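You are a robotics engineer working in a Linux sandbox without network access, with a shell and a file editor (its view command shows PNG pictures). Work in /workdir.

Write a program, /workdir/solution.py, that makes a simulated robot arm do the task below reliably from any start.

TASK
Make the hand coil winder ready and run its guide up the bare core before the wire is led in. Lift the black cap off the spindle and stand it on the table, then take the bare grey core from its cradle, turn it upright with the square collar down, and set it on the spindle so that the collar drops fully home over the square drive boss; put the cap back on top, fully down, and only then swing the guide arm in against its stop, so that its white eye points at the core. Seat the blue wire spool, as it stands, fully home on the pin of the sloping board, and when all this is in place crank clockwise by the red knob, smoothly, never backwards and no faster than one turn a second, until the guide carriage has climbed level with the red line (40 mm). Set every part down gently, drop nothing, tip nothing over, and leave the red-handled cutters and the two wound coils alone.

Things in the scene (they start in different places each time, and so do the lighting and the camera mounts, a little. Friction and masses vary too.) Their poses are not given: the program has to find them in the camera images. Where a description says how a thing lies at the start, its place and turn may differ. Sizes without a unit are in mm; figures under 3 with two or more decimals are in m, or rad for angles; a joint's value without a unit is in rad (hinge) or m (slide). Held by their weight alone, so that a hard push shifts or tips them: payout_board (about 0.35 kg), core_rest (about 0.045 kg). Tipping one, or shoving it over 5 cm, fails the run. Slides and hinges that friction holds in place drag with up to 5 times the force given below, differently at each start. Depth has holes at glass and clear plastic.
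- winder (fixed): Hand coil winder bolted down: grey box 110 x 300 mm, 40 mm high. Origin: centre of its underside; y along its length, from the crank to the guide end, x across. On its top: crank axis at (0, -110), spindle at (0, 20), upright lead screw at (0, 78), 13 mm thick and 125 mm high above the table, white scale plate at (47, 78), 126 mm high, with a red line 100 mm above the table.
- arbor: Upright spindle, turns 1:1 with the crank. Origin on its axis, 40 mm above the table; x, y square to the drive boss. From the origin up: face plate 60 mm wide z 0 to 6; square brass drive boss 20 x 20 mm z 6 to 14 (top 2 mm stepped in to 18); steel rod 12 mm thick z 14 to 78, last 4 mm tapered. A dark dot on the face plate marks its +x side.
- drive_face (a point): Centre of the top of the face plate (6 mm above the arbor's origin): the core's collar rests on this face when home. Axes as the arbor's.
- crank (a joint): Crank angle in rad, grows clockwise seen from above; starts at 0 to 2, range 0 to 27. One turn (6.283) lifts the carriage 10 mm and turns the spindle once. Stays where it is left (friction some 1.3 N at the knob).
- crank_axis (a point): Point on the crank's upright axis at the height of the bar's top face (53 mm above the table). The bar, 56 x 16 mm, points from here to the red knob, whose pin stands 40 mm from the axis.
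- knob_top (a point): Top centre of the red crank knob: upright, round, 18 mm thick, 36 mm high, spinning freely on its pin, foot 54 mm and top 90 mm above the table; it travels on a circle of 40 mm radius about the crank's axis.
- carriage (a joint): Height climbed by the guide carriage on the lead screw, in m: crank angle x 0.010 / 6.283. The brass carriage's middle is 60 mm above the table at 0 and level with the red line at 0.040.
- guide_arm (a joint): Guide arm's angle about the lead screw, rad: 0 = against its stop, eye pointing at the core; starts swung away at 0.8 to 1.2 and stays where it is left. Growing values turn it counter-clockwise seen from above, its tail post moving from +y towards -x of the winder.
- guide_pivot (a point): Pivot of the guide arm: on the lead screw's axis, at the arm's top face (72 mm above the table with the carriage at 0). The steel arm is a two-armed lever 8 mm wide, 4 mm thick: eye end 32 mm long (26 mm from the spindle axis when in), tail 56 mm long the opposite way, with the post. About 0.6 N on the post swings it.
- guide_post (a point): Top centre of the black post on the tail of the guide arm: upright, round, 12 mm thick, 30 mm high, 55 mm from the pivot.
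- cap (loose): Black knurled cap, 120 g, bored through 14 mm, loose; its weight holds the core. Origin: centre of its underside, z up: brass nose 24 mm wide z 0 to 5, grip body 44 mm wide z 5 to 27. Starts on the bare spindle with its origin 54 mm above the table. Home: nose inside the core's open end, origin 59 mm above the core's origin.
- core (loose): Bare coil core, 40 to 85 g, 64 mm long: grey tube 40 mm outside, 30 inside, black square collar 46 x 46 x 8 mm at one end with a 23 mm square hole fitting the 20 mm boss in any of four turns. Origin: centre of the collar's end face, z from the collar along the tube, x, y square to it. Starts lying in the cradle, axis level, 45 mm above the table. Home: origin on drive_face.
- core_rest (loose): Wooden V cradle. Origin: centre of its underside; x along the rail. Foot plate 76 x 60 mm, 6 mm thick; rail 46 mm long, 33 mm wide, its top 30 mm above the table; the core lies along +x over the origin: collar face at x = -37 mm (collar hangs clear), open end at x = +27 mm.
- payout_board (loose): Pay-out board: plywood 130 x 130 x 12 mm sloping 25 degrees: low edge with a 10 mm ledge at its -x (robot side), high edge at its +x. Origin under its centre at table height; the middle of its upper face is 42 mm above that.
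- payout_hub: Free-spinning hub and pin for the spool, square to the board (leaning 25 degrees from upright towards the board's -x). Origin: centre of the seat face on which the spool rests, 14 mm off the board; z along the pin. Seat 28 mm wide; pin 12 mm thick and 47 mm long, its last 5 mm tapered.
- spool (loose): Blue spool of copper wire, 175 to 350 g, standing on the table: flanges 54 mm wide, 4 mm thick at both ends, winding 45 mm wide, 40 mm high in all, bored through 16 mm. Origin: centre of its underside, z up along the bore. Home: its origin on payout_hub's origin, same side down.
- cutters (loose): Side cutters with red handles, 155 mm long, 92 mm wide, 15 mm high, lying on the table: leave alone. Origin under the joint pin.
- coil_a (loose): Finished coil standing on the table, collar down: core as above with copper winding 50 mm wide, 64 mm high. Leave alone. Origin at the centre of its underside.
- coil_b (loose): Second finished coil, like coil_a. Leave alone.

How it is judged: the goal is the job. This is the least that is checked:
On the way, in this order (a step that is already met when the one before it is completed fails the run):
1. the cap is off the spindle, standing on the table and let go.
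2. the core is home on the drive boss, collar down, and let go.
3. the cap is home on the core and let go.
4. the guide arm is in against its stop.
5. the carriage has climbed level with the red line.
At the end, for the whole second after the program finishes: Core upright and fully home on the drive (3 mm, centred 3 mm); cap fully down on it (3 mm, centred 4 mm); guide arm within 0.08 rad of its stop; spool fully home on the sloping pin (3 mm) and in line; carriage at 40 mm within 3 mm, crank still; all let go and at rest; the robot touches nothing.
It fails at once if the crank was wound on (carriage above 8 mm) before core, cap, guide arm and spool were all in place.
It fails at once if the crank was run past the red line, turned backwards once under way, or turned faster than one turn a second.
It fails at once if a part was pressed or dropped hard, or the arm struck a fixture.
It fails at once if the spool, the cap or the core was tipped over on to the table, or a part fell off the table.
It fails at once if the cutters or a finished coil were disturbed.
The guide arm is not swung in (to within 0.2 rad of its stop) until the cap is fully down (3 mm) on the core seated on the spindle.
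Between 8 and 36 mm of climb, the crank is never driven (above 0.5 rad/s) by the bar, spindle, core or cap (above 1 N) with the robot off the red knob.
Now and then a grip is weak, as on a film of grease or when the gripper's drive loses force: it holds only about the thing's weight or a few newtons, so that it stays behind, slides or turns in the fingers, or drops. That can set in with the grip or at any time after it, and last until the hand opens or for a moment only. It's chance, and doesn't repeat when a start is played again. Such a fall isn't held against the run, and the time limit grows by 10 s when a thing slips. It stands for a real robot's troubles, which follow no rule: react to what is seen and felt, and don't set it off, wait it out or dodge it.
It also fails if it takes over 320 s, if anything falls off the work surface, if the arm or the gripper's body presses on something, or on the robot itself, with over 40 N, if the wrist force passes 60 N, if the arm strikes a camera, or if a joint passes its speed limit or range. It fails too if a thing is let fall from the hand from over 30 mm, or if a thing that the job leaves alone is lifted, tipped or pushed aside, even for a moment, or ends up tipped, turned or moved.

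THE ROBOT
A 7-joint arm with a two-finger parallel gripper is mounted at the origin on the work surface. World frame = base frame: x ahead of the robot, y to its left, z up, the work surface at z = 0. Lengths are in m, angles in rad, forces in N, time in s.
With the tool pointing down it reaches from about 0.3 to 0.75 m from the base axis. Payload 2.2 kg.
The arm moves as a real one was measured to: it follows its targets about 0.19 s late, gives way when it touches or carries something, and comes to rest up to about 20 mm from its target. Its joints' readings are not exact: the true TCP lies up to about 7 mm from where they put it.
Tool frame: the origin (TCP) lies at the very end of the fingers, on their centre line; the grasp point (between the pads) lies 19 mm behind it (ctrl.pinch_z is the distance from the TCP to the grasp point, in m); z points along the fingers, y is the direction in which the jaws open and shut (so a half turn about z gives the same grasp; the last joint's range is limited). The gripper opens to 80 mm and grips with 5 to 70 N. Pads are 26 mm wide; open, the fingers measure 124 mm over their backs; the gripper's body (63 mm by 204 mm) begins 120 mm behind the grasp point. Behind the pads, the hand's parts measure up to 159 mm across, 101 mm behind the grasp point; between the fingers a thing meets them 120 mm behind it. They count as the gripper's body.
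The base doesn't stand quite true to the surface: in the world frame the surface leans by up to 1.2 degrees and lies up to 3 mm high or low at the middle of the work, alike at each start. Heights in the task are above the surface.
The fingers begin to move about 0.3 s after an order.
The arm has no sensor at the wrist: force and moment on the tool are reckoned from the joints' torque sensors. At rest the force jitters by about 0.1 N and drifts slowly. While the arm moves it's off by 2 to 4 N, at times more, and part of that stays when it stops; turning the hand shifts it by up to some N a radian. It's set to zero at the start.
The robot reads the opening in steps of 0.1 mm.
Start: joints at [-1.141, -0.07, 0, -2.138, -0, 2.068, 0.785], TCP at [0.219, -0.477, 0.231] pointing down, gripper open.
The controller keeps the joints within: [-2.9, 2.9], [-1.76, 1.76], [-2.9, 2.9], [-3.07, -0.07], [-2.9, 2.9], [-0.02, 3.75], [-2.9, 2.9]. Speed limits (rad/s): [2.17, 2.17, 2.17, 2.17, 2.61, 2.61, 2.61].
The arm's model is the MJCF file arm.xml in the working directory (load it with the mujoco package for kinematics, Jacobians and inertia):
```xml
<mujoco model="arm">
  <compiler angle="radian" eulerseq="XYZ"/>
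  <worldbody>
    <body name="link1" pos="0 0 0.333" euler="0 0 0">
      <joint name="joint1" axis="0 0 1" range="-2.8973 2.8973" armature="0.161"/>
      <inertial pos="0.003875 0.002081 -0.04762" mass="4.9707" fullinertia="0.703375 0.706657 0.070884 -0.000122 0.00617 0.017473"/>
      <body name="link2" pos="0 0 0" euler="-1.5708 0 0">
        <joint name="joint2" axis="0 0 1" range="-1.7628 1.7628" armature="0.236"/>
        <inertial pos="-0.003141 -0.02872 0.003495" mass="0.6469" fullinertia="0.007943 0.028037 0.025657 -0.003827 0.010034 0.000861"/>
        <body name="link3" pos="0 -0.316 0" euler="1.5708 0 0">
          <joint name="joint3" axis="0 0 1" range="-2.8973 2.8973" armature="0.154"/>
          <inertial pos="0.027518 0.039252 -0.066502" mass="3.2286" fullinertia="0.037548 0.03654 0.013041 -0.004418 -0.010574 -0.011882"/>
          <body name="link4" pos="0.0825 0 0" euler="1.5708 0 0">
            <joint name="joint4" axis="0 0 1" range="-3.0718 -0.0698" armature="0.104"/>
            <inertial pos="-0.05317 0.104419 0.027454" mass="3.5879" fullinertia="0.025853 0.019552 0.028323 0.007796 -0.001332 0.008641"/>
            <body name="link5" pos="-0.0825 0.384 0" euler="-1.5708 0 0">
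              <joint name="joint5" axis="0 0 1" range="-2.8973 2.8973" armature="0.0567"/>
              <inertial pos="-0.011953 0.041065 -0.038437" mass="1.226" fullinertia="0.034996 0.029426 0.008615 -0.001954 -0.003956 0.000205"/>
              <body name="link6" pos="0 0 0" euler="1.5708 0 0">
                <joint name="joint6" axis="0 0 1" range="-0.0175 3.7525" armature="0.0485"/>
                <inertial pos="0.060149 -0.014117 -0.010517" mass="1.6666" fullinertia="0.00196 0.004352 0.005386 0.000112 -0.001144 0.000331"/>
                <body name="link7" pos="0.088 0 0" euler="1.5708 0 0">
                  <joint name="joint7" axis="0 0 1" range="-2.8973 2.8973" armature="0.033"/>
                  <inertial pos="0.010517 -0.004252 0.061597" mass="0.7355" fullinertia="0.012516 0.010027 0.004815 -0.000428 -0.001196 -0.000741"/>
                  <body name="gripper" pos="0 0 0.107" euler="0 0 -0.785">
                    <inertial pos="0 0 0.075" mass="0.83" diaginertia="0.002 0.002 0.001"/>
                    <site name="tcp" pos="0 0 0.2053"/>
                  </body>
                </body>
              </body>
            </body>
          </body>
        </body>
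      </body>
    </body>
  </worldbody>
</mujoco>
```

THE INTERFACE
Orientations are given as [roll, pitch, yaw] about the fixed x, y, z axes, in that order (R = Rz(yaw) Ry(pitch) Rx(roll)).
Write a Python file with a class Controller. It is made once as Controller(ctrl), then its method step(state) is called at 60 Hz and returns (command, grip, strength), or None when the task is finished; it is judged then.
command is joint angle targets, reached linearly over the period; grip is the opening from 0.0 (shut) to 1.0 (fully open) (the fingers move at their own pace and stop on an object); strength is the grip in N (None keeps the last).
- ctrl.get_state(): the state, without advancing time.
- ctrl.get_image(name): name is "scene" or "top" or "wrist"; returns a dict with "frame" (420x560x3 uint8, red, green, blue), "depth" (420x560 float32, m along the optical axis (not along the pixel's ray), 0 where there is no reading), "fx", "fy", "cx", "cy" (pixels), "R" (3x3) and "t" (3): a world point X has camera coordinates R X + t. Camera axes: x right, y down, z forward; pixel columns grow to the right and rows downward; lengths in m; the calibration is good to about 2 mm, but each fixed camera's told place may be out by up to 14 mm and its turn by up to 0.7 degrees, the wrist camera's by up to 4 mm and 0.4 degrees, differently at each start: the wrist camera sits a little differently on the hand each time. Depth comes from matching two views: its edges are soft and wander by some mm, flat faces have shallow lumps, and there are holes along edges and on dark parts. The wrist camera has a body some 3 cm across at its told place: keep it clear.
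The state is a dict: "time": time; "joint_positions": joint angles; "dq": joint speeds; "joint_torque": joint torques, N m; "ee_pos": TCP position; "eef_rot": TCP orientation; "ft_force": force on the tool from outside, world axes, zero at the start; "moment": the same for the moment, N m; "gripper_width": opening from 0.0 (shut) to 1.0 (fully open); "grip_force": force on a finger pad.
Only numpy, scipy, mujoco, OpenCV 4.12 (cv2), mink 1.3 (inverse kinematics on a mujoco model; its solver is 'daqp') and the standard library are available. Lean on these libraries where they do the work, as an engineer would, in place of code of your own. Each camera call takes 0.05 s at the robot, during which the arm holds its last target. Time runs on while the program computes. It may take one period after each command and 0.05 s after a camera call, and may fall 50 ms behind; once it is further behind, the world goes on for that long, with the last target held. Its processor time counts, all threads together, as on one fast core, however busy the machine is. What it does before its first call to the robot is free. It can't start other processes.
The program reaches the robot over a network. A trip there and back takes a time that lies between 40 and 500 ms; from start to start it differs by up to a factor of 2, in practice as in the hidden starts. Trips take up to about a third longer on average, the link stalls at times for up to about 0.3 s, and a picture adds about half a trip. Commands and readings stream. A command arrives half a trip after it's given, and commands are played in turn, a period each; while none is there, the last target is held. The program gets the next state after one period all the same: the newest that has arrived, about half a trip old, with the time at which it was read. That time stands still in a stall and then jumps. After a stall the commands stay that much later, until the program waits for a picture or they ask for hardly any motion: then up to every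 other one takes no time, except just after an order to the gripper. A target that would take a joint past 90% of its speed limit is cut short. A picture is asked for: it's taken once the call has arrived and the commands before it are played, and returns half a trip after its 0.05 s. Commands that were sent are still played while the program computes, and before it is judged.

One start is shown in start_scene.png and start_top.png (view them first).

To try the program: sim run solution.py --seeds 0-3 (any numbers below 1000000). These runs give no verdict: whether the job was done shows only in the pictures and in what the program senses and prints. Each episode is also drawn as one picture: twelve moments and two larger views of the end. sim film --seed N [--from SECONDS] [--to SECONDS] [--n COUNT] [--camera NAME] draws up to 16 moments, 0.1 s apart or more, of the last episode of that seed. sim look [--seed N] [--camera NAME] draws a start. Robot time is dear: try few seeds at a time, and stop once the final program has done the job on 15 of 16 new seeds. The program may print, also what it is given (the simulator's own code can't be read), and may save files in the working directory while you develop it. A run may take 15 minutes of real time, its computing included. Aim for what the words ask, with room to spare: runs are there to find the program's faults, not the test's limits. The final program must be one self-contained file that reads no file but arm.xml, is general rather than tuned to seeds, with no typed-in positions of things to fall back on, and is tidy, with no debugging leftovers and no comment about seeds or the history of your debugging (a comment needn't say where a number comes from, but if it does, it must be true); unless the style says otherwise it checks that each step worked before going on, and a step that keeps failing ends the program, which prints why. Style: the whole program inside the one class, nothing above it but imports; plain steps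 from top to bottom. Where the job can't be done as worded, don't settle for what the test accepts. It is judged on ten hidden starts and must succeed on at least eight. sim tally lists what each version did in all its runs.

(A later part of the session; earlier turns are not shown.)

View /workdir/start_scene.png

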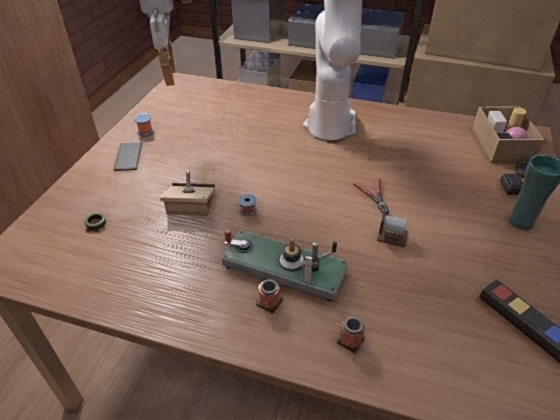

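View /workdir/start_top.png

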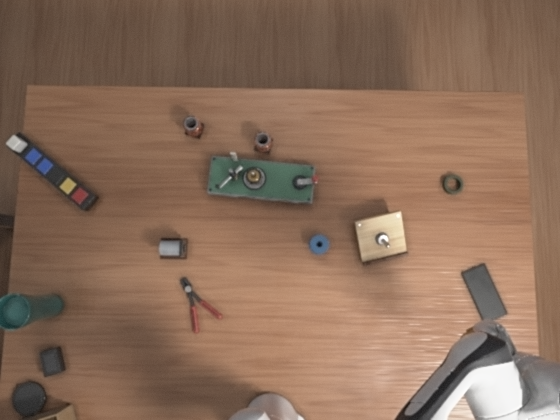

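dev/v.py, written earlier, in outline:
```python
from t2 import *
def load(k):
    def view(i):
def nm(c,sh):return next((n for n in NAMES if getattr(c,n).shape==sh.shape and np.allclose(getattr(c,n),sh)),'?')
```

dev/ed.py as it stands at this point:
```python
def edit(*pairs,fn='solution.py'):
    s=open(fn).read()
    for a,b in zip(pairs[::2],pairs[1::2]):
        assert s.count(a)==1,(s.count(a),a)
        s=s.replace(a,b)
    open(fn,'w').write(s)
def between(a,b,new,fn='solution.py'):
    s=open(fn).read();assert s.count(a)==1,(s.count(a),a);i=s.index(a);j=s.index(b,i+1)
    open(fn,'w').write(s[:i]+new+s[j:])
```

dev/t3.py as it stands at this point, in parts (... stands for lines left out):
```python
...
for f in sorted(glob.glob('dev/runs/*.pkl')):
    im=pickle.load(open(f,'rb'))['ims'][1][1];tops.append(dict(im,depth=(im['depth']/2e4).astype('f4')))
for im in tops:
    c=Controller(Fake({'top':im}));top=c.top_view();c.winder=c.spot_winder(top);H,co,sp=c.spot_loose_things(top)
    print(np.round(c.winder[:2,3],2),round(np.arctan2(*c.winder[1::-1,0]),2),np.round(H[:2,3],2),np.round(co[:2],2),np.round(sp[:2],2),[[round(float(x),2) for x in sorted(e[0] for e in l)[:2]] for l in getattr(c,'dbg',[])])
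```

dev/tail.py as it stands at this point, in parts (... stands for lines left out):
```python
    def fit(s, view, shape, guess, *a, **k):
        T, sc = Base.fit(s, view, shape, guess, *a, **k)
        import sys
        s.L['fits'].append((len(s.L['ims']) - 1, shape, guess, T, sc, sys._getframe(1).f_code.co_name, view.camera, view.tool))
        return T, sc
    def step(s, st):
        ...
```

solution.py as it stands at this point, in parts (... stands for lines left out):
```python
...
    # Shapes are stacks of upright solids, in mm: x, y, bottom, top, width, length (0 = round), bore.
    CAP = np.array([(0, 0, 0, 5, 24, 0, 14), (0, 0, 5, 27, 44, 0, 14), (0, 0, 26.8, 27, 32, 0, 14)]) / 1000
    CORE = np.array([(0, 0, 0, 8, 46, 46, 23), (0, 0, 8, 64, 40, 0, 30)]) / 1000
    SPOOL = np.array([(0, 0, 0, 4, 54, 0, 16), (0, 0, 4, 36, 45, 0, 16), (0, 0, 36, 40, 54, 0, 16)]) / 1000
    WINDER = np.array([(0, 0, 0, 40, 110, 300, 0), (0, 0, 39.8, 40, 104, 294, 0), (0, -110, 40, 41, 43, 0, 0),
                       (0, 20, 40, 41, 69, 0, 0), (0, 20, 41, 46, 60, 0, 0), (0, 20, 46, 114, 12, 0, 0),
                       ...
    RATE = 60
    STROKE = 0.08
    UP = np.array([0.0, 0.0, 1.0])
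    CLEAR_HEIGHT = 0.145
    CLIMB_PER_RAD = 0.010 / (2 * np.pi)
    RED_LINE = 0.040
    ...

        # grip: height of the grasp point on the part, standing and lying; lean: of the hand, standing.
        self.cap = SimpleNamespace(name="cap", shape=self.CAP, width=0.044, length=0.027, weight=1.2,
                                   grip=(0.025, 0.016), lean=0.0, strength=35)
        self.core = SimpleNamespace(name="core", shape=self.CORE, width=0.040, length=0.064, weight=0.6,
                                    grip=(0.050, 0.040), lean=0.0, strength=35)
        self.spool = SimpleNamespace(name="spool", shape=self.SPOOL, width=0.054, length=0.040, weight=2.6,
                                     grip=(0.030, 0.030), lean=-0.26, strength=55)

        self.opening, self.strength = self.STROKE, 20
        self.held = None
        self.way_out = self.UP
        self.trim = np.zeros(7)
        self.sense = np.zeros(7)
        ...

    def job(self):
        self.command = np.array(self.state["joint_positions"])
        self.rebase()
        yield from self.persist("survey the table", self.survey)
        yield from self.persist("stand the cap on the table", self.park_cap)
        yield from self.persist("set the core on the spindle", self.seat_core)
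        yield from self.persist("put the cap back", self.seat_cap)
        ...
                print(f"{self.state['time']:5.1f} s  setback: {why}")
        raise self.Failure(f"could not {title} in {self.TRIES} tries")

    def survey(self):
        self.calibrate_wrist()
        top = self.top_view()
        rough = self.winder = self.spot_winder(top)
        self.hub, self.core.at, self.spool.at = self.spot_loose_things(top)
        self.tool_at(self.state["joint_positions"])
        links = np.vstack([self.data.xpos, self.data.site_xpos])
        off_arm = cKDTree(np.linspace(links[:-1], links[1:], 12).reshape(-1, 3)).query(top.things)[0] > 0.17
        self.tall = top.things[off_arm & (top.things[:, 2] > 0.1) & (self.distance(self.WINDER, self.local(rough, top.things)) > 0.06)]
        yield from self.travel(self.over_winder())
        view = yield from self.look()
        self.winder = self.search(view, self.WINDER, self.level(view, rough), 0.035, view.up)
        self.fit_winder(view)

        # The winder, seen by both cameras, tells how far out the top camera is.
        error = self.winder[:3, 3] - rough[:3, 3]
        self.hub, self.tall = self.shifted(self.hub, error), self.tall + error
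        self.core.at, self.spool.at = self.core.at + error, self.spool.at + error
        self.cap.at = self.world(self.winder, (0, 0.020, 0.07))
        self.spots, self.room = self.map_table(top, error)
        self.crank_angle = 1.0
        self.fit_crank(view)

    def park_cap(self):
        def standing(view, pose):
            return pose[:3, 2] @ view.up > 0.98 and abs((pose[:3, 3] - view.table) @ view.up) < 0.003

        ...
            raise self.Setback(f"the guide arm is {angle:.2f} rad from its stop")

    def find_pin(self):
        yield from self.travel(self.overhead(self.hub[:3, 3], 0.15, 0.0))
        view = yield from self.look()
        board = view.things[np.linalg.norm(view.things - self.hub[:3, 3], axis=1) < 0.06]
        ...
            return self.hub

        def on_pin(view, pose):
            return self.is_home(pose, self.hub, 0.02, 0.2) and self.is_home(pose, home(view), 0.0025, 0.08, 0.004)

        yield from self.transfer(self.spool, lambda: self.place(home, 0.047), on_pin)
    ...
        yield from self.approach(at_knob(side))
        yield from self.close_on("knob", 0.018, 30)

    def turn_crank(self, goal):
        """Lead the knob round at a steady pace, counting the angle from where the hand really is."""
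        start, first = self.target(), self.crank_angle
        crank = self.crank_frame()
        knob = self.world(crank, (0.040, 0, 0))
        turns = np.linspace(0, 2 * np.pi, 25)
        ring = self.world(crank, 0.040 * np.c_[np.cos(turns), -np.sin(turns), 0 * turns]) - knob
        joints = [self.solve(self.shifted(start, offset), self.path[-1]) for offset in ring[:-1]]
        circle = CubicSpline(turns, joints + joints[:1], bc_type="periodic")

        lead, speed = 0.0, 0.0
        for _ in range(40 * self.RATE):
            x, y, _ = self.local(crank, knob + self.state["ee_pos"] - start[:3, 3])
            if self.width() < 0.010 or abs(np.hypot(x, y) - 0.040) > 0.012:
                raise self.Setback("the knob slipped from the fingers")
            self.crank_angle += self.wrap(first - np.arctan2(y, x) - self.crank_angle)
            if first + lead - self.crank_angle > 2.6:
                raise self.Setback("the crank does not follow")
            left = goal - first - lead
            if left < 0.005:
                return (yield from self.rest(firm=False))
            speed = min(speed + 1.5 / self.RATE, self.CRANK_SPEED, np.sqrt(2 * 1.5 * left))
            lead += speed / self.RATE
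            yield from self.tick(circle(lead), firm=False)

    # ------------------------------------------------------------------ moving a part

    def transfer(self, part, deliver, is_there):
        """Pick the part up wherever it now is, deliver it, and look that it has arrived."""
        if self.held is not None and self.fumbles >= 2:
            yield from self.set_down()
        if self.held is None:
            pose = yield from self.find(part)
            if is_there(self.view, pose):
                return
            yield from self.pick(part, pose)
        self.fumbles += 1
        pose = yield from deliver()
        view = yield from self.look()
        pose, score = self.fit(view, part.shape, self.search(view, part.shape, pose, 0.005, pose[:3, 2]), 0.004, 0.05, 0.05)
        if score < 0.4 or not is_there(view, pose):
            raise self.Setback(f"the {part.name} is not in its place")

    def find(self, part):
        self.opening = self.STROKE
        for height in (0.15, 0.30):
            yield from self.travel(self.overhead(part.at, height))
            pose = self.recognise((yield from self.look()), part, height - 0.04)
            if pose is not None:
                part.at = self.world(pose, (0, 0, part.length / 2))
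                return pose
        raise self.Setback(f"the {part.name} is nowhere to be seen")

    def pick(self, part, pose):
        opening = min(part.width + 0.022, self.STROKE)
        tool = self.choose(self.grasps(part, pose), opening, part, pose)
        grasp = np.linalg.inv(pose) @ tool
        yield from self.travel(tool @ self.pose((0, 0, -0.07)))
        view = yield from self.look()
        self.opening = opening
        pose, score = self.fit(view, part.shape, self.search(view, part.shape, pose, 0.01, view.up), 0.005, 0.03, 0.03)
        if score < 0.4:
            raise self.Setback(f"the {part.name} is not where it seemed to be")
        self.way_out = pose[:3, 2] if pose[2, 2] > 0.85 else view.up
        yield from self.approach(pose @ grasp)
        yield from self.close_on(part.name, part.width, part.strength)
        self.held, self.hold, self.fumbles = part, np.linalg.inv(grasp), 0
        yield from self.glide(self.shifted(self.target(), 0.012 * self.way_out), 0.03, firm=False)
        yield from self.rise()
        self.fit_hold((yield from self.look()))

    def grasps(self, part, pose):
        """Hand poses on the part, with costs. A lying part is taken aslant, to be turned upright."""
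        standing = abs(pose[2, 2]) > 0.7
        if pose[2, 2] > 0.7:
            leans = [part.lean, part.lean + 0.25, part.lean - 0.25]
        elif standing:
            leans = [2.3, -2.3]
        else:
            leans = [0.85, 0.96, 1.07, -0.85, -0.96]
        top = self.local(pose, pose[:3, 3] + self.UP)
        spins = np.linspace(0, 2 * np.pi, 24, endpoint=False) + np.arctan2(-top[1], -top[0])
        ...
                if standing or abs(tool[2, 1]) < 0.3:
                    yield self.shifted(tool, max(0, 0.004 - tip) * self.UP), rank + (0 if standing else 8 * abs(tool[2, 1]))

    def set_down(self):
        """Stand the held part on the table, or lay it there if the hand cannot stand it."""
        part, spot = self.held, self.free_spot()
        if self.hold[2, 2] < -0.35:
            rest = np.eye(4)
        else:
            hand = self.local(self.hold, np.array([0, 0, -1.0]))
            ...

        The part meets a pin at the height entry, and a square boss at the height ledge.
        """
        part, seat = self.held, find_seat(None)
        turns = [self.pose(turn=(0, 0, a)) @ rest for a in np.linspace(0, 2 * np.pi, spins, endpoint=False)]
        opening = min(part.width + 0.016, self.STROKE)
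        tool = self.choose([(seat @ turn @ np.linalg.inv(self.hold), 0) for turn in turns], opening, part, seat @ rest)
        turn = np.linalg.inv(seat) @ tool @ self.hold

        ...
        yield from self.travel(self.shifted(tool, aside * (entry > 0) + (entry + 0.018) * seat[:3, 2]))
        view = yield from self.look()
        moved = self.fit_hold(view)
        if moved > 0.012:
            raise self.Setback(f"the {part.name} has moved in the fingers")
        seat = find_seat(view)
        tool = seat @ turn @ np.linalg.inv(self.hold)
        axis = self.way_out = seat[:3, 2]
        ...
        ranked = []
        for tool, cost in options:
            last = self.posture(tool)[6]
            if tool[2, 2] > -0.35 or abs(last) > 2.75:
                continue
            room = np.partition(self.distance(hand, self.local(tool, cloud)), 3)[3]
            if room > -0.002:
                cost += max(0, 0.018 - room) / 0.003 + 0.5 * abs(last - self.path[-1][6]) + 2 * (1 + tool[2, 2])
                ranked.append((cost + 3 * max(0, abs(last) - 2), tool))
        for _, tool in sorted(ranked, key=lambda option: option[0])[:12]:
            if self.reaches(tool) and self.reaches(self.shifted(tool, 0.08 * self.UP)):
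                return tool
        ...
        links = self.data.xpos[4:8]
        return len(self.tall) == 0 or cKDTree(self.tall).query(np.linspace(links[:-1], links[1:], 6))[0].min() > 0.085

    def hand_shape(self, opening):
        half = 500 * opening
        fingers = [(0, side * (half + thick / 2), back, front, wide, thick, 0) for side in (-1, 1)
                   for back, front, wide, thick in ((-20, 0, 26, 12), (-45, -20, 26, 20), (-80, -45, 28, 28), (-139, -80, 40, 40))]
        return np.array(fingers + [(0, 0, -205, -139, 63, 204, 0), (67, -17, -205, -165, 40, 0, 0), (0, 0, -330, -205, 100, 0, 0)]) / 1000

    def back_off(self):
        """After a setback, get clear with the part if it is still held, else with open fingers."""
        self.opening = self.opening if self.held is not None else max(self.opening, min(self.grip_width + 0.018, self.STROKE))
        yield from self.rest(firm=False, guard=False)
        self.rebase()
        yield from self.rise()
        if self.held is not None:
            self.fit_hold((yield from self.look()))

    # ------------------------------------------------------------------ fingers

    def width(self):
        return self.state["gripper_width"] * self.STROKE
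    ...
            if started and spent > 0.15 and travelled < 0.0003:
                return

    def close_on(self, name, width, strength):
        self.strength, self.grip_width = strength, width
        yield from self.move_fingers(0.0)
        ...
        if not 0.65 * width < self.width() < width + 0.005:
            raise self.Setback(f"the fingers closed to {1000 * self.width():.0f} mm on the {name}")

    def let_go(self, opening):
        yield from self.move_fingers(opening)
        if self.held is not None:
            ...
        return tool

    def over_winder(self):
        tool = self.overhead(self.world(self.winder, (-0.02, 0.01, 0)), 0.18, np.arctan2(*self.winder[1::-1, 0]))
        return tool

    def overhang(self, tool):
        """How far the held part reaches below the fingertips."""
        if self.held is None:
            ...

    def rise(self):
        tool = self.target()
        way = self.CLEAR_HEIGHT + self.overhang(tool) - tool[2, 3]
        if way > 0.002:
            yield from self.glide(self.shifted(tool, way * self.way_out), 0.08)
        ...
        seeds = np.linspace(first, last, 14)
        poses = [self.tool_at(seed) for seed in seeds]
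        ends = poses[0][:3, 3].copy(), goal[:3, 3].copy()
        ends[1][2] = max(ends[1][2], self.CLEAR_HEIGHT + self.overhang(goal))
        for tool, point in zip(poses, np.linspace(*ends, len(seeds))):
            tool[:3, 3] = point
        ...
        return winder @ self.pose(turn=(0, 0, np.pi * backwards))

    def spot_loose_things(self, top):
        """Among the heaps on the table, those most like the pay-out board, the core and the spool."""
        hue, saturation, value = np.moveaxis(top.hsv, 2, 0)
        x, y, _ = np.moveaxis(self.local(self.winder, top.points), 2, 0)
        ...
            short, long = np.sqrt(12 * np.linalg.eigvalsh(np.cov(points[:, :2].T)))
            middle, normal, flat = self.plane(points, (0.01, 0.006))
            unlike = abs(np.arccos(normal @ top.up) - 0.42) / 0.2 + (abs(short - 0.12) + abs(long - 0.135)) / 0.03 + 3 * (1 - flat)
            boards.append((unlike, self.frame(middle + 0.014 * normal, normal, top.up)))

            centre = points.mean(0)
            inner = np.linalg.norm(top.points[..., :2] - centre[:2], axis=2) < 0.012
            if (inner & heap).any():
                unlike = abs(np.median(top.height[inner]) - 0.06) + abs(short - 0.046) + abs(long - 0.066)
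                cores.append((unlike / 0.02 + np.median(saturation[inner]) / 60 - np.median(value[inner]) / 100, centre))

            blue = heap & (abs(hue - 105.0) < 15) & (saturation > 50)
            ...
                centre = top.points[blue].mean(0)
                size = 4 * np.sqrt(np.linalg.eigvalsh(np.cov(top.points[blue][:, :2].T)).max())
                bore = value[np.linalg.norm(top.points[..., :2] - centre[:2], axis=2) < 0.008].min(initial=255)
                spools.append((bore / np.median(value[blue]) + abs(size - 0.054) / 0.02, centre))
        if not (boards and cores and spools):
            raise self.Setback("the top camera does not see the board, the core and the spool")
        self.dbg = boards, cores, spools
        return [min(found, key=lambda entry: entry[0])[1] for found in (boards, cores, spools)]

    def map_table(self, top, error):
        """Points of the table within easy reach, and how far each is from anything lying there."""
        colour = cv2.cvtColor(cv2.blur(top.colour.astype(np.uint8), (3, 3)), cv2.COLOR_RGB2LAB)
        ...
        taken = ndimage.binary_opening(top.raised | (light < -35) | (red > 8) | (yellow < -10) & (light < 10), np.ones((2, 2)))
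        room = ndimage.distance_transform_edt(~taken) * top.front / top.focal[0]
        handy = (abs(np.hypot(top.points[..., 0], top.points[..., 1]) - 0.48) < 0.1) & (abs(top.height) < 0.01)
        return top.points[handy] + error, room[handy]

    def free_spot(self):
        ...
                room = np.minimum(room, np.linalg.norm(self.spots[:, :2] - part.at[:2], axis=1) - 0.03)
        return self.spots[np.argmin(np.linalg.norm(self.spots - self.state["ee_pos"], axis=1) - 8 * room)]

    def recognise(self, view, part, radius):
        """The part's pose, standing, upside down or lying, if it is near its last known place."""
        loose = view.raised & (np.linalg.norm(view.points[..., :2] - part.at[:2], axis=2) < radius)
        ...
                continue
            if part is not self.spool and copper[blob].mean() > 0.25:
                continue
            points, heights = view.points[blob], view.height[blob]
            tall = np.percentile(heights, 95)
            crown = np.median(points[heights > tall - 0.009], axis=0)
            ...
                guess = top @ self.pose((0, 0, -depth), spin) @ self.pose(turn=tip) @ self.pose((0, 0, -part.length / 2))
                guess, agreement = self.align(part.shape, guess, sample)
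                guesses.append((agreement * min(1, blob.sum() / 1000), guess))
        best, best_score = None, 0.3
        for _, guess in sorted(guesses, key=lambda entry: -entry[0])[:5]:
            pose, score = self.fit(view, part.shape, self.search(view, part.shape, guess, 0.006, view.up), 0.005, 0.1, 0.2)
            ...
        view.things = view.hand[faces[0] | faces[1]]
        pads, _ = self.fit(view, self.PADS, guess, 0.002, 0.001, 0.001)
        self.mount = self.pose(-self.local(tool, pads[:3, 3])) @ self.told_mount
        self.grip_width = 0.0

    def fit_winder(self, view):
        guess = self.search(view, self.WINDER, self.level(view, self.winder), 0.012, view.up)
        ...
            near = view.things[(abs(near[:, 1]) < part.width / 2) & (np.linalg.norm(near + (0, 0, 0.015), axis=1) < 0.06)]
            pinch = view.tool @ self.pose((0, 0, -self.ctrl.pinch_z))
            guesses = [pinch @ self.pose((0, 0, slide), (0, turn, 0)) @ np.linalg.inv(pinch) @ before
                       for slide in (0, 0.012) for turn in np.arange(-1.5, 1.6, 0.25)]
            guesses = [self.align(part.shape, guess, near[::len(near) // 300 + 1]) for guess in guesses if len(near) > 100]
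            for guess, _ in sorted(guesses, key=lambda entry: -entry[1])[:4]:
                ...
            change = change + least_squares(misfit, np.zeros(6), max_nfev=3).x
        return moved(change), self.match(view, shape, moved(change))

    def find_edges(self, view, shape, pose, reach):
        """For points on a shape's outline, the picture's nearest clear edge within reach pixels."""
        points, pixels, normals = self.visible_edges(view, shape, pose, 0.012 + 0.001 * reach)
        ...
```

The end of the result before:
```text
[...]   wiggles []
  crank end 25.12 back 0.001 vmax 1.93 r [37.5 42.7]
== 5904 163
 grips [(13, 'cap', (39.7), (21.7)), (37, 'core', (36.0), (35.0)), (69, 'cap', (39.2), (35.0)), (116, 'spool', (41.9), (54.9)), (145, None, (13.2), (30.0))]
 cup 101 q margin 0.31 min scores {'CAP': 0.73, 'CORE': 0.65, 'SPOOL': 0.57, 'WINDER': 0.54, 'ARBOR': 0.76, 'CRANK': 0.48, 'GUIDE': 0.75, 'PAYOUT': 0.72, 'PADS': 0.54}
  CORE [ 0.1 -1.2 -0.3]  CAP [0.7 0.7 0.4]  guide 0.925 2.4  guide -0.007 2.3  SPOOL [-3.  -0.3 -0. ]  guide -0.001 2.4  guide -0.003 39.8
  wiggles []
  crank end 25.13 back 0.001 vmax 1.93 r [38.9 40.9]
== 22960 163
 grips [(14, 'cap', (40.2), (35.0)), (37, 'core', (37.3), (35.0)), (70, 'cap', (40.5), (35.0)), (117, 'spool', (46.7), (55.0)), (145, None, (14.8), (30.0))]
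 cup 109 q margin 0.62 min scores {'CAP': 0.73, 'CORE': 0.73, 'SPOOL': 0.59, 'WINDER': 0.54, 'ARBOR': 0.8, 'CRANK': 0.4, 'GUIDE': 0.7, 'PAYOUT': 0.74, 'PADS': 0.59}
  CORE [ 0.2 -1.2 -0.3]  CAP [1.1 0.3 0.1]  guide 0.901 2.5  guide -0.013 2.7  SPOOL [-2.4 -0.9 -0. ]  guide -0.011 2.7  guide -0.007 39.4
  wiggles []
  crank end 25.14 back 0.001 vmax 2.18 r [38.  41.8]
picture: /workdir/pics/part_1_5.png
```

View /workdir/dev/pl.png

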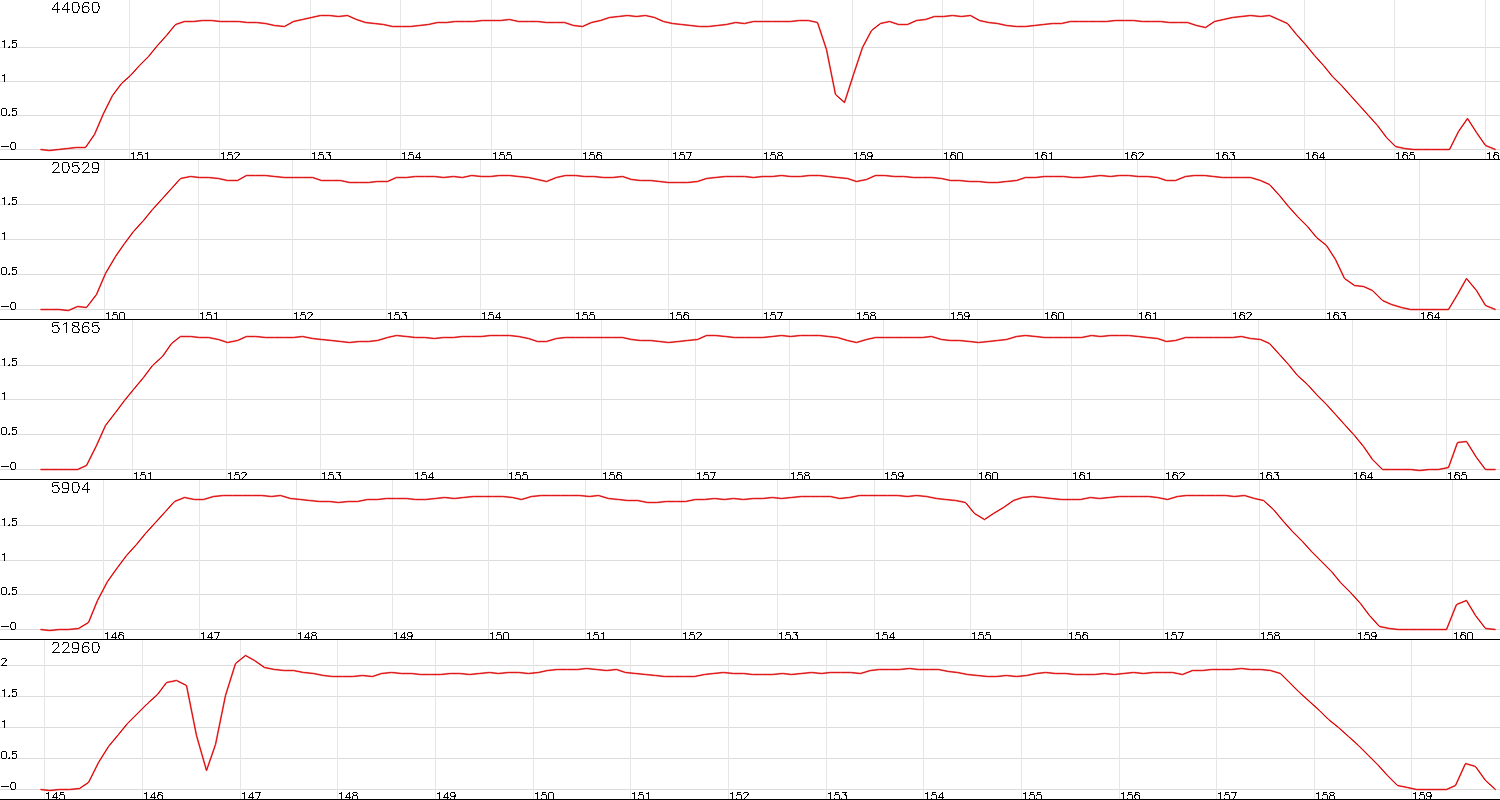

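```bash
cd /workdir; cat > /tmp/a.py <<'E'
import sys;sys.path.insert(0,'dev')
from v import *
o=[];S=[]
for k in(51865,5904,44060,20529):
    L,c,view=load(k);F=list(fits(L,c).values())
    for f in F:
        if nm(c,f[1])=='SPOOL' and f[5]=='transfer':
            w=view(f[0]);p=[x for x in F if x[0]==f[0] and nm(c,x[1])=='PAYOUT'][0]
            o+=[tile(c,w,c.SPOOL,f[3]),tile(c,w,c.PAYOUT[3:],p[3])]
for k in(1449,20529,77309,51865,5904):
    log=load(k)[0]['log'];g=lambda k:np.array([l[0][k] for l in log]);S.append((str(k),g('time'),np.c_[g('grip_force'),g('gripper_width')*80]))
sheet(o);plot(S,'dev/pl.png',H=160)
E
python /tmp/a.py
```

View /workdir/dev/m.png

View /workdir/dev/pl.png

View /workdir/pics/part_1_5.png

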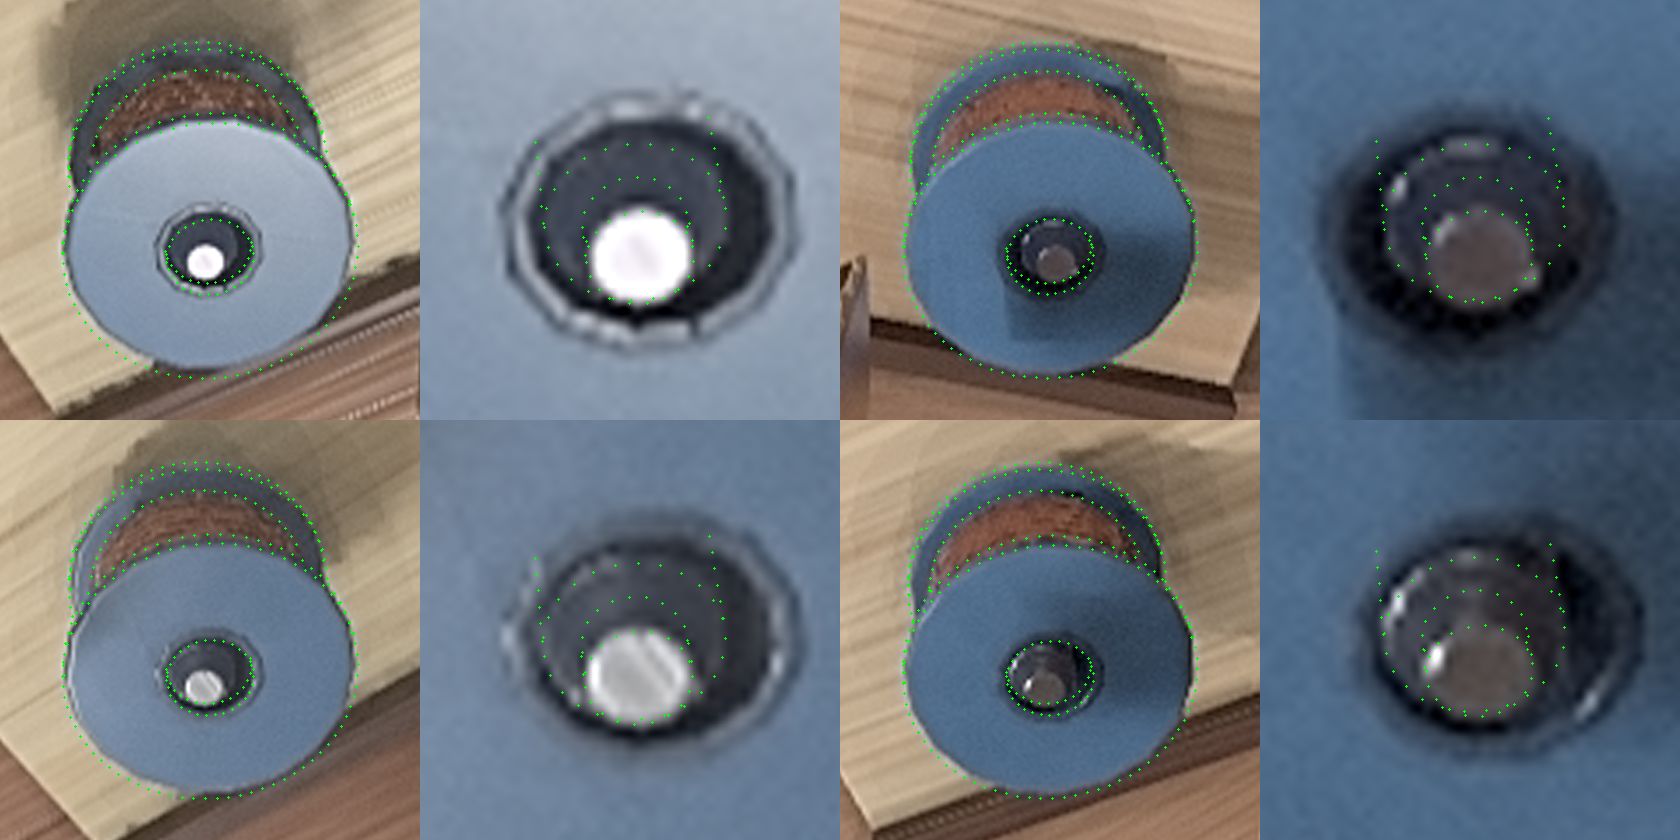

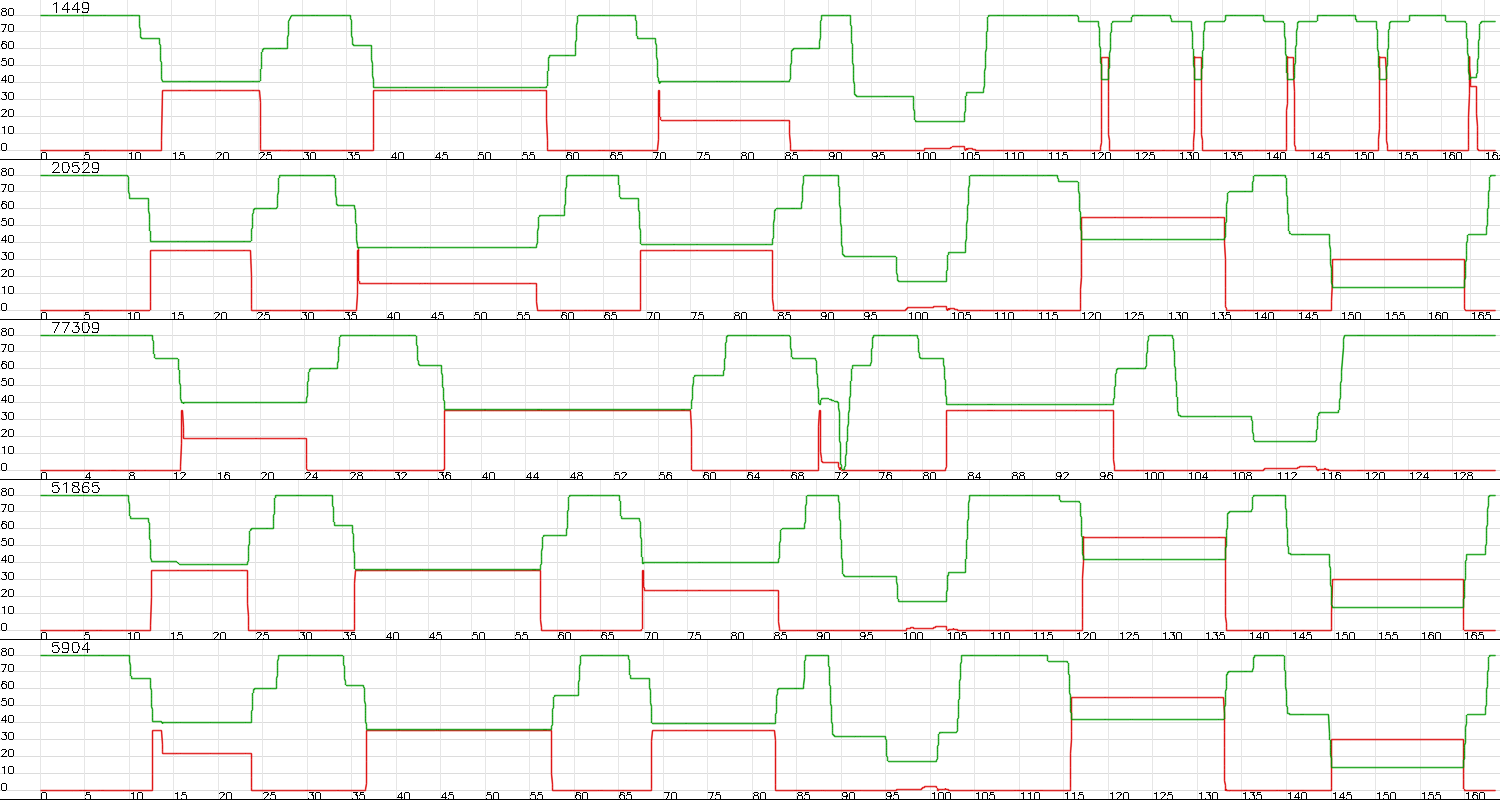

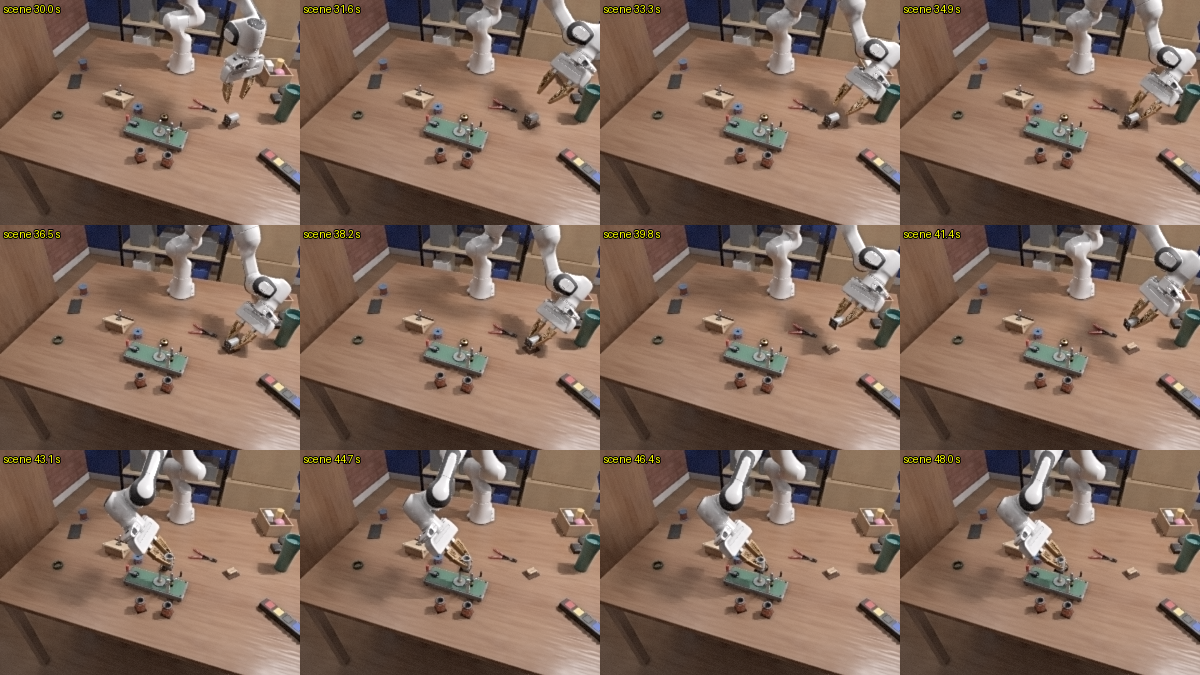

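```bash
cd /workdir; cp solution.py dev/v1.py; cat > /tmp/e.py <<'E'
import sys;sys.path.insert(0,'dev')
from ed import *
edit("SPOOL = np.array([(0, 0, 0, 4, 54, 0, 16), (0, 0, 4, 36, 45, 0, 16), (0, 0, 36, 40, 54, 0, 16)]) / 1000",
"SPOOL = np.array([(0, 0, 0, 4, 53.2, 0, 16), (0, 0, 4, 36, 45, 0, 16), (0, 0, 36, 40, 53.2, 0, 16)]) / 1000",
"0.0025, 0.08, 0.004)","0.0025, 0.08, 0.005)","CLEAR_HEIGHT = 0.145","CLEAR_HEIGHT = 0.147","TRIES = 5","TRIES = 6",
"        self.opening, self.strength = self.STROKE, 20\n        self.held = None\n",
"        self.opening, self.strength = self.STROKE, 20\n        self.held, self.grip_width, self.fumbles = None, 0.0, 0\n",
"        self.grip_width = 0.0\n","",
"        self.rebase()\n        yield from self.persist(\"survey","        self.rebase()\n        self.start = self.target()\n        yield from self.persist(\"survey",
)
between("    def survey(","    def park_cap(",'''    def survey(self):
        self.calibrate_wrist()
        top = self.first_top = self.top_view()
        rough = self.winder = self.spot_winder(top)
        hub, core, spool, bystanders = self.spot_loose_things(top)
        self.tool_at(self.state["joint_positions"])
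        links = np.vstack([self.data.xpos, self.data.site_xpos])
        off_arm = cKDTree(np.linspace(links[:-1], links[1:], 12).reshape(-1, 3)).query(top.things)[0] > 0.17
        off_winder = self.distance(self.WINDER, self.local(rough, top.things)) > 0.06
        tall = top.things[off_arm & off_winder & (top.things[:, 2] > 0.1)]

        yield from self.travel(self.over_winder())
        view = yield from self.look()
        self.winder = self.search(view, self.WINDER, self.level(view, rough), 0.035, view.up)
        self.fit_winder(view)
        self.crank_angle = 1.0
        self.fit_crank(view)

        # The winder, seen by both cameras, tells how far out the top camera is.
        error = self.top_error = self.winder[:3, 3] - rough[:3, 3]
        self.hub, self.tall, self.bystanders = self.shifted(hub, error), tall + error, cKDTree((bystanders + error)[:, :2])
        self.cap.at, self.core.at, self.spool.at = self.world(self.winder, (0, 0.020, 0.07)), core + error, spool + error
        self.spots, self.room = self.map_table(top)

''')
edit("def map_table(self, top, error):","def map_table(self, top):","top.points[handy] + error","top.points[handy] + self.top_error",
"Among the heaps on the table, those most like the pay-out board, the core and the spool.","The heaps on the table most like the board, the core and the spool, and the points of the rest.",
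"boards.append((unlike, self","boards.append((unlike, label, self",
"- np.median(value[inner]) / 100, centre))","- np.percentile(value[inner], 25) / 60, label, centre))",
"abs(size - 0.054) / 0.02, centre))","abs(size - 0.054) / 0.02, label, centre))",
"""        return [min(found, key=lambda entry: entry[0])[1] for found in (boards, cores, spools)]""",
"""        _, chosen, places = zip(*(min(found, key=lambda entry: entry[0]) for found in (boards, cores, spools)))
        return *places, top.points[raised & (labels > 0) & ~np.isin(labels, chosen)]""")
between("    def turn_crank(","    # ------------------------------------------------------------------ moving a part",'''    def turn_crank(self, goal):
        """Lead the knob round at a steady pace, counting the angle from where the hand really is."""
        start, first, crank = self.target(), self.crank_angle, self.crank_frame()
        knob = self.world(crank, (0.040, 0, 0))
        turns = np.linspace(0, 2 * np.pi, 25)
        ring = self.world(crank, 0.040 * np.c_[np.cos(turns), -np.sin(turns), 0 * turns])
        joints = [self.solve(self.shifted(start, point - knob), self.path[-1]) for point in ring[:-1]]
        circle = CubicSpline(turns, joints + joints[:1], bc_type="periodic")

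        lead, speed, trouble = 0.0, 0.0, None
        while first + lead < goal - 0.005 and not (trouble and speed == 0):
            x, y, _ = self.local(crank, knob + self.state["ee_pos"] - start[:3, 3])
            if self.width() > 0.009:
                self.crank_angle += self.wrap(first - np.arctan2(y, x) - self.crank_angle)
            if self.width() < 0.009 or self.grip_is_weak() or abs(np.hypot(x, y) - 0.040) > 0.012:
                trouble = "the grip on the knob failed"
            elif first + lead - self.crank_angle > 2.6:
                trouble = "the crank does not follow"
            if trouble:
                speed = max(speed - 4 / self.RATE, 0)
            else:
                speed = min(speed + 1.5 / self.RATE, self.CRANK_SPEED, np.sqrt(2 * 1.5 * (goal - first - lead)))
            lead += speed / self.RATE
            yield from self.tick(circle(lead), firm=False)
        yield from self.rest(firm=False)
        if trouble:
            raise self.Setback(trouble)

''')
between("    def transfer(","    def grasps(",'''    def transfer(self, part, deliver, is_there):
        """Pick the part up wherever it now is, deliver it, and look that it has arrived."""
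        if self.held is not None and (self.fumbles >= 2 or self.grip_is_weak() or not self.can_stand()):
            yield from self.set_down()
        if self.held is None:
            pose = yield from self.find(part)
            if is_there(self.view, pose):
                return
            yield from self.pick(part, pose)
        self.fumbles += 1
        pose = yield from deliver()
        view = yield from self.look()
        pose, score = self.refit(view, part.shape, pose, 0.005, pose[:3, 2])
        if score < 0.4 or not is_there(view, pose):
            raise self.Setback(f"the {part.name} is not in its place")

    def find(self, part):
        """Look down on the part; if it is not where it was last, ask the top camera."""
        self.opening = self.STROKE
        for _ in range(3):
            yield from self.travel(self.overhead(part.at, 0.16))
            pose = self.recognise((yield from self.look()), part)
            if pose is None:
                yield from self.travel(self.start)
                yield from self.rest()
                part.at = self.spot_stray(self.top_view(), part)
                continue
            aim, part.at = part.at, self.world(pose, (0, 0, part.length / 2))
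            if np.linalg.norm((aim - part.at)[:2]) < 0.04:
                return pose
        raise self.Setback(f"the {part.name} was not recognised")

    def pick(self, part, pose):
        opening = min(part.width + 0.022, self.STROKE)
        tool = self.choose(self.grasps(part, pose), opening, part, pose)
        grasp = np.linalg.inv(pose) @ tool
        yield from self.travel(tool @ self.pose((0, 0, -0.07)))
        view = yield from self.look()
        self.opening = opening
        seen, score = self.refit(view, part.shape, pose, 0.01, view.up)
        if score < 0.4:
            raise self.Setback(f"the {part.name} is not where it seemed to be")
        self.way_out = pose[:3, 2] if pose[2, 2] > 0.85 else view.up
        yield from self.approach(seen @ grasp)
        yield from self.close_on(part.name, part.width, part.strength)
        self.held, self.hold, self.fumbles = part, np.linalg.inv(grasp), 0
        yield from self.glide(self.shifted(self.target(), 0.012 * self.way_out), 0.03, firm=False)
        yield from self.rise()
        self.fit_hold((yield from self.look()))

''')
edit("[0.85, 0.96, 1.07, -0.85, -0.96]","[0.85, 0.94, 1.02, -0.85, -0.94]",
"""        if self.hold[2, 2] < -0.35:
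            rest = np.eye(4)""","""        if self.can_stand():
            rest = np.eye(4)""",
"    def set_down(self):","""    def can_stand(self):
        \"\"\"Whether the held part can be brought upright with the hand well above level.\"\"\"
        return self.hold[2, 2] < -0.47

    def set_down(self):""",
"""        if moved > 0.012:
            raise self.Setback(f"the {part.name} has moved in the fingers")
""","""        if moved > (0.008 if entry else 0.02):
            raise self.Setback(f"the {part.name} has moved in the fingers")
        if entry and self.grip_is_weak():
            raise self.Setback(f"the grip on the {part.name} has weakened")
""",
"""        part, seat = self.held, find_seat(None)
""","""        part, seat = self.held, find_seat(None)
        if entry and (self.grip_is_weak() or not self.can_stand()):
            raise self.Setback(f"the {part.name} needs a new grip")
""",
"tool[2, 2] > -0.35 or abs(last) > 2.75","tool[2, 2] > -0.45 or abs(last) > 2.75 or (tool @ self.mount)[2, 3] < 0.07")
between("        for _, tool in sorted(ranked","    def hand_shape(",'''        best, least = None, np.inf
        for cost, tool in sorted(ranked, key=lambda option: option[0])[:15]:
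            if cost < least:
                cost += self.arm_cost(tool) + self.arm_cost(self.shifted(tool, 0.08 * self.UP))
            if cost < least:
                best, least = tool, cost
        if best is None:
            raise self.Setback(f"the hand has no room at the {part.name}")
        return best

    def arm_cost(self, tool):
        """Infinite for a hand pose out of reach, and growing as the forearm nears something tall."""
        if np.abs(self.tool_at(self.solve(tool, self.posture(tool))) - tool).max() > 0.002:
            return np.inf
        links = self.data.xpos[4:8]
        room = cKDTree(self.tall).query(np.linspace(links[:-1], links[1:], 6))[0].min()
        return max(0, 0.12 - room) / 0.01 if room > 0.075 else np.inf

''')
between("    def back_off(","    # ------------------------------------------------------------------ fingers",'''    def back_off(self):
        """After a setback, get clear: with the part if it is still held, else with empty fingers."""
        yield from self.rest(firm=False, guard=False)
        if self.held is None and self.opening == 0 and self.width() > 0.003:
            yield from self.move_fingers(min(self.grip_width + 0.018, self.STROKE))
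        self.rebase()
        yield from self.rise()
        if self.held is not None:
            self.fit_hold((yield from self.look()))

''')
between("    def close_on(","    def let_go(",'''    def grip_is_weak(self):
        return self.state["grip_force"] < 0.75 * self.strength

    def close_on(self, name, width, strength):
        """Grip a thing of known width, afresh if the pads feel less force than was asked for."""
        self.strength, self.grip_width = strength, width
        yield from self.move_fingers(0.0)
        for _ in range(2):
            if self.grip_is_weak():
                print(f"{self.state['time']:5.1f} s  weak grip on the {name}: gripping again")
                yield from self.move_fingers(width + 0.014)
                yield from self.move_fingers(0.0)
        if self.grip_is_weak() or not 0.65 * width < self.width() < width + 0.005:
            raise self.Setback(f"the fingers closed to {1000 * self.width():.0f} mm on the {name}, with {self.state['grip_force']:.0f} N")
        self.rebase()

''')
edit("""        way = self.CLEAR_HEIGHT + self.overhang(tool) - tool[2, 3]""","""        way = self.clear_height(tool) - tool[2, 3]""",
"self.CLEAR_HEIGHT + self.overhang(goal))","self.clear_height(goal))",
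"""        tool = self.overhead(self.world(self.winder, (-0.02, 0.01, 0)), 0.18, np.arctan2(*self.winder[1::-1, 0]))
        return tool""","""        return self.overhead(self.world(self.winder, (-0.02, 0.01, 0)), 0.18, np.arctan2(*self.winder[1::-1, 0]))""",
"self.overhead(self.hub[:3, 3], 0.15, 0.0)","self.overhead(self.hub[:3, 3], 0.16, 0.0)")
between("    def overhang(","    def rise(",'''    def clear_height(self, tool):
        """The height at which the hand, turned like this, and its load pass over the winder."""
        lowest = tool[2, 3] - 0.013 * abs(tool[2, 0])
        if self.held is not None:
            pose = tool @ self.hold
            lowest = min(lowest, pose[2, 3] + min(0, self.held.length * pose[2, 2]) - 0.03 * np.hypot(*pose[:2, 2]))
        return self.winder[2, 3] + self.CLEAR_HEIGHT + tool[2, 3] - lowest

''')
between("    def recognise(","            points, heights = view.points[blob]",'''    def spot_stray(self, top, part):
        """The place, nearest to where the part was lost, at which the table has newly risen."""
        risen = (top.height - self.first_top.height > 0.013) & (top.height < 0.13)
        labels, count = ndimage.label(ndimage.binary_opening(ndimage.binary_closing(risen), iterations=2))
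        places = [top.points[risen & (labels == label)].mean(0) + self.top_error for label in range(1, count + 1)]
        others = [other.at for other in (self.cap, self.core, self.spool) if other is not part]
        places = [place for place in places if cKDTree(np.array(others)[:, :2]).query(place[:2])[0] > 0.035
                  and 0.25 < np.hypot(*place[:2]) < 0.8]
        if not places:
            raise self.Setback(f"the {part.name} is nowhere within reach")
        return min(places, key=lambda place: np.linalg.norm(place - part.at))

    def recognise(self, view, part):
        """The part's pose, standing, upside down or lying, if it is near its last known place."""
        loose = view.raised & (np.linalg.norm(view.points[..., :2] - part.at[:2], axis=2) < 0.12)
        points = view.points[loose]
        known = [(self.WINDER, self.winder), (self.CRANK, self.crank_frame()), (self.PAYOUT, self.hub)]
        known += [(other.shape, other.seat) for other in (self.cap, self.core) if other is not part and other.seat is not None]
        gaps = [self.distance(self.filled(shape), self.local(pose, points)) for shape, pose in known]
        loose[loose] = (np.min(gaps, axis=0) > 0.007) & (self.bystanders.query(points[:, :2], distance_upper_bound=0.012)[0] > 0.012)
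        labels, count = ndimage.label(ndimage.binary_closing(loose, iterations=2))
        blue = (abs(view.hsv[..., 0] - 105.0) < 15) & (view.hsv[..., 1] > 50)

        guesses = []
        for label in np.argsort(-np.bincount(labels[loose], minlength=count + 1))[:4]:
            blob = loose & (labels == label)
            if blob.sum() < 400 or view.height[blob].max() < 0.02 or (blue[blob].mean() > 0.1) != (part is self.spool):
                continue
''')
edit("best, best_score = None, 0.3","best, best_score = None, 0.42",
"lean=0.0, strength=35)\n        self.core","lean=0.0, strength=35, seat=None)\n        self.core",
"lean=0.0, strength=35)","lean=0.0, strength=35, seat=None)","strength=55)","strength=55, seat=None)",
"""            raise self.Setback(f"the {part.name} is not in its place")
""","""            raise self.Setback(f"the {part.name} is not in its place")
        part.seat = pose
""",
"""            if is_there(self.view, pose):
                return""","""            if is_there(self.view, pose):
                part.seat = pose
                return""",
"    def find_edges(","""    def refit(self, view, shape, pose, span, axis):
        return self.fit(view, shape, self.search(view, shape, pose, span, axis), 0.004, 0.04, 0.04)

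    def find_edges(""",
"turn in np.arange(-1.5, 1.6, 0.25)","turn in np.arange(-1.8, 1.81, 0.225)")
edit("H,co,sp=c.spot","H,co,sp,_=c.spot",fn='dev/t3.py')
edit("sys._getframe(1).f_code.co_name,","sys._getframe(1 + (sys._getframe(1).f_code.co_name == 'refit')).f_code.co_name,",fn='dev/tail.py')
E
python /tmp/e.py; python dev/t3.py; sed -i '/self.dbg/d' solution.py
```

```text
[0.6  0.06] -0.13 [ 0.5  -0.28] [0.53 0.31] [ 0.42 -0.04] [[0.88, 6.85], [-1.52, 0.75], [0.48]]
[ 0.65 -0.08] 0.03 [ 0.54 -0.37] [0.47 0.28] [ 0.44 -0.07] [[1.12, 6.21], [-2.15, 1.25], [0.36]]
[0.61 0.08] 0.14 [ 0.45 -0.28] [0.43 0.36] [ 0.49 -0.07] [[1.16, 6.77], [-1.51, 0.16], [0.39]]
[ 0.6  -0.01] -0.13 [ 0.48 -0.25] [0.45 0.24] [ 0.43 -0.02] [[1.19, 6.77], [-1.9, 0.7], [0.44]]
[0.63 0.02] -0.07 [ 0.43 -0.26] [0.43 0.37] [ 0.49 -0.13] [[1.14, 7.14], [-2.33, -1.09], [0.33]]
[0.66 0.03] -0.03 [ 0.45 -0.31] [0.42 0.34] [ 0.51 -0.17] [[1.21, 6.78], [-1.92, 0.93], [0.75]]
[ 0.65 -0.02] -0.07 [ 0.52 -0.27] [0.48 0.22] [ 0.41 -0.17] [[1.1, 6.62], [-2.71, 0.69], [0.36]]
[ 0.6 -0. ] 0.08 [ 0.46 -0.31] [0.48 0.24] [ 0.43 -0.11] [[1.48, 6.82], [-1.61, 1.08], [0.43]]
[0.66 0.  ] 0.08 [ 0.5 -0.3] [0.42 0.25] [ 0.48 -0.07] [[1.06, 4.71], [-2.22, -0.8], [0.36]]
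[ 0.63 -0.02] -0.11 [ 0.45 -0.25] [0.48 0.32] [0.47 0.01] [[1.03, 6.3], [-2.15, 0.16], [0.72]]
[0.62 0.03] -0.16 [ 0.49 -0.26] [0.47 0.23] [ 0.43 -0.13] [[0.84, 6.8], [-1.65, -1.23], [0.35]]
[ 0.6  -0.01] -0.12 [ 0.48 -0.25] [0.45 0.24] [ 0.43 -0.02] [[1.35, 6.35], [-1.84, 0.52], [0.54]]
[0.66 0.03] -0.03 [ 0.45 -0.31] [0.42 0.34] [ 0.51 -0.17] [[1.12, 6.57], [-2.01, 1.16], [0.69]]
[0.61 0.08] 0.14 [ 0.45 -0.28] [0.42 0.36] [ 0.49 -0.07] [[1.21, 6.82], [-2.4, 0.13], [0.3]]
[0.6  0.06] -0.13 [ 0.5  -0.28] [0.53 0.31] [ 0.42 -0.04] [[0.93, 6.5], [-1.81, 0.81], [0.49]]
[0.63 0.02] -0.08 [ 0.43 -0.26] [0.43 0.37] [ 0.49 -0.12] [[1.03, 7.08], [-2.17, -1.1], [0.53]]
[ 0.65 -0.08] 0.02 [ 0.54 -0.37] [0.48 0.27] [ 0.44 -0.07] [[0.91, 6.75], [-2.54, 1.21], [0.41]]
```

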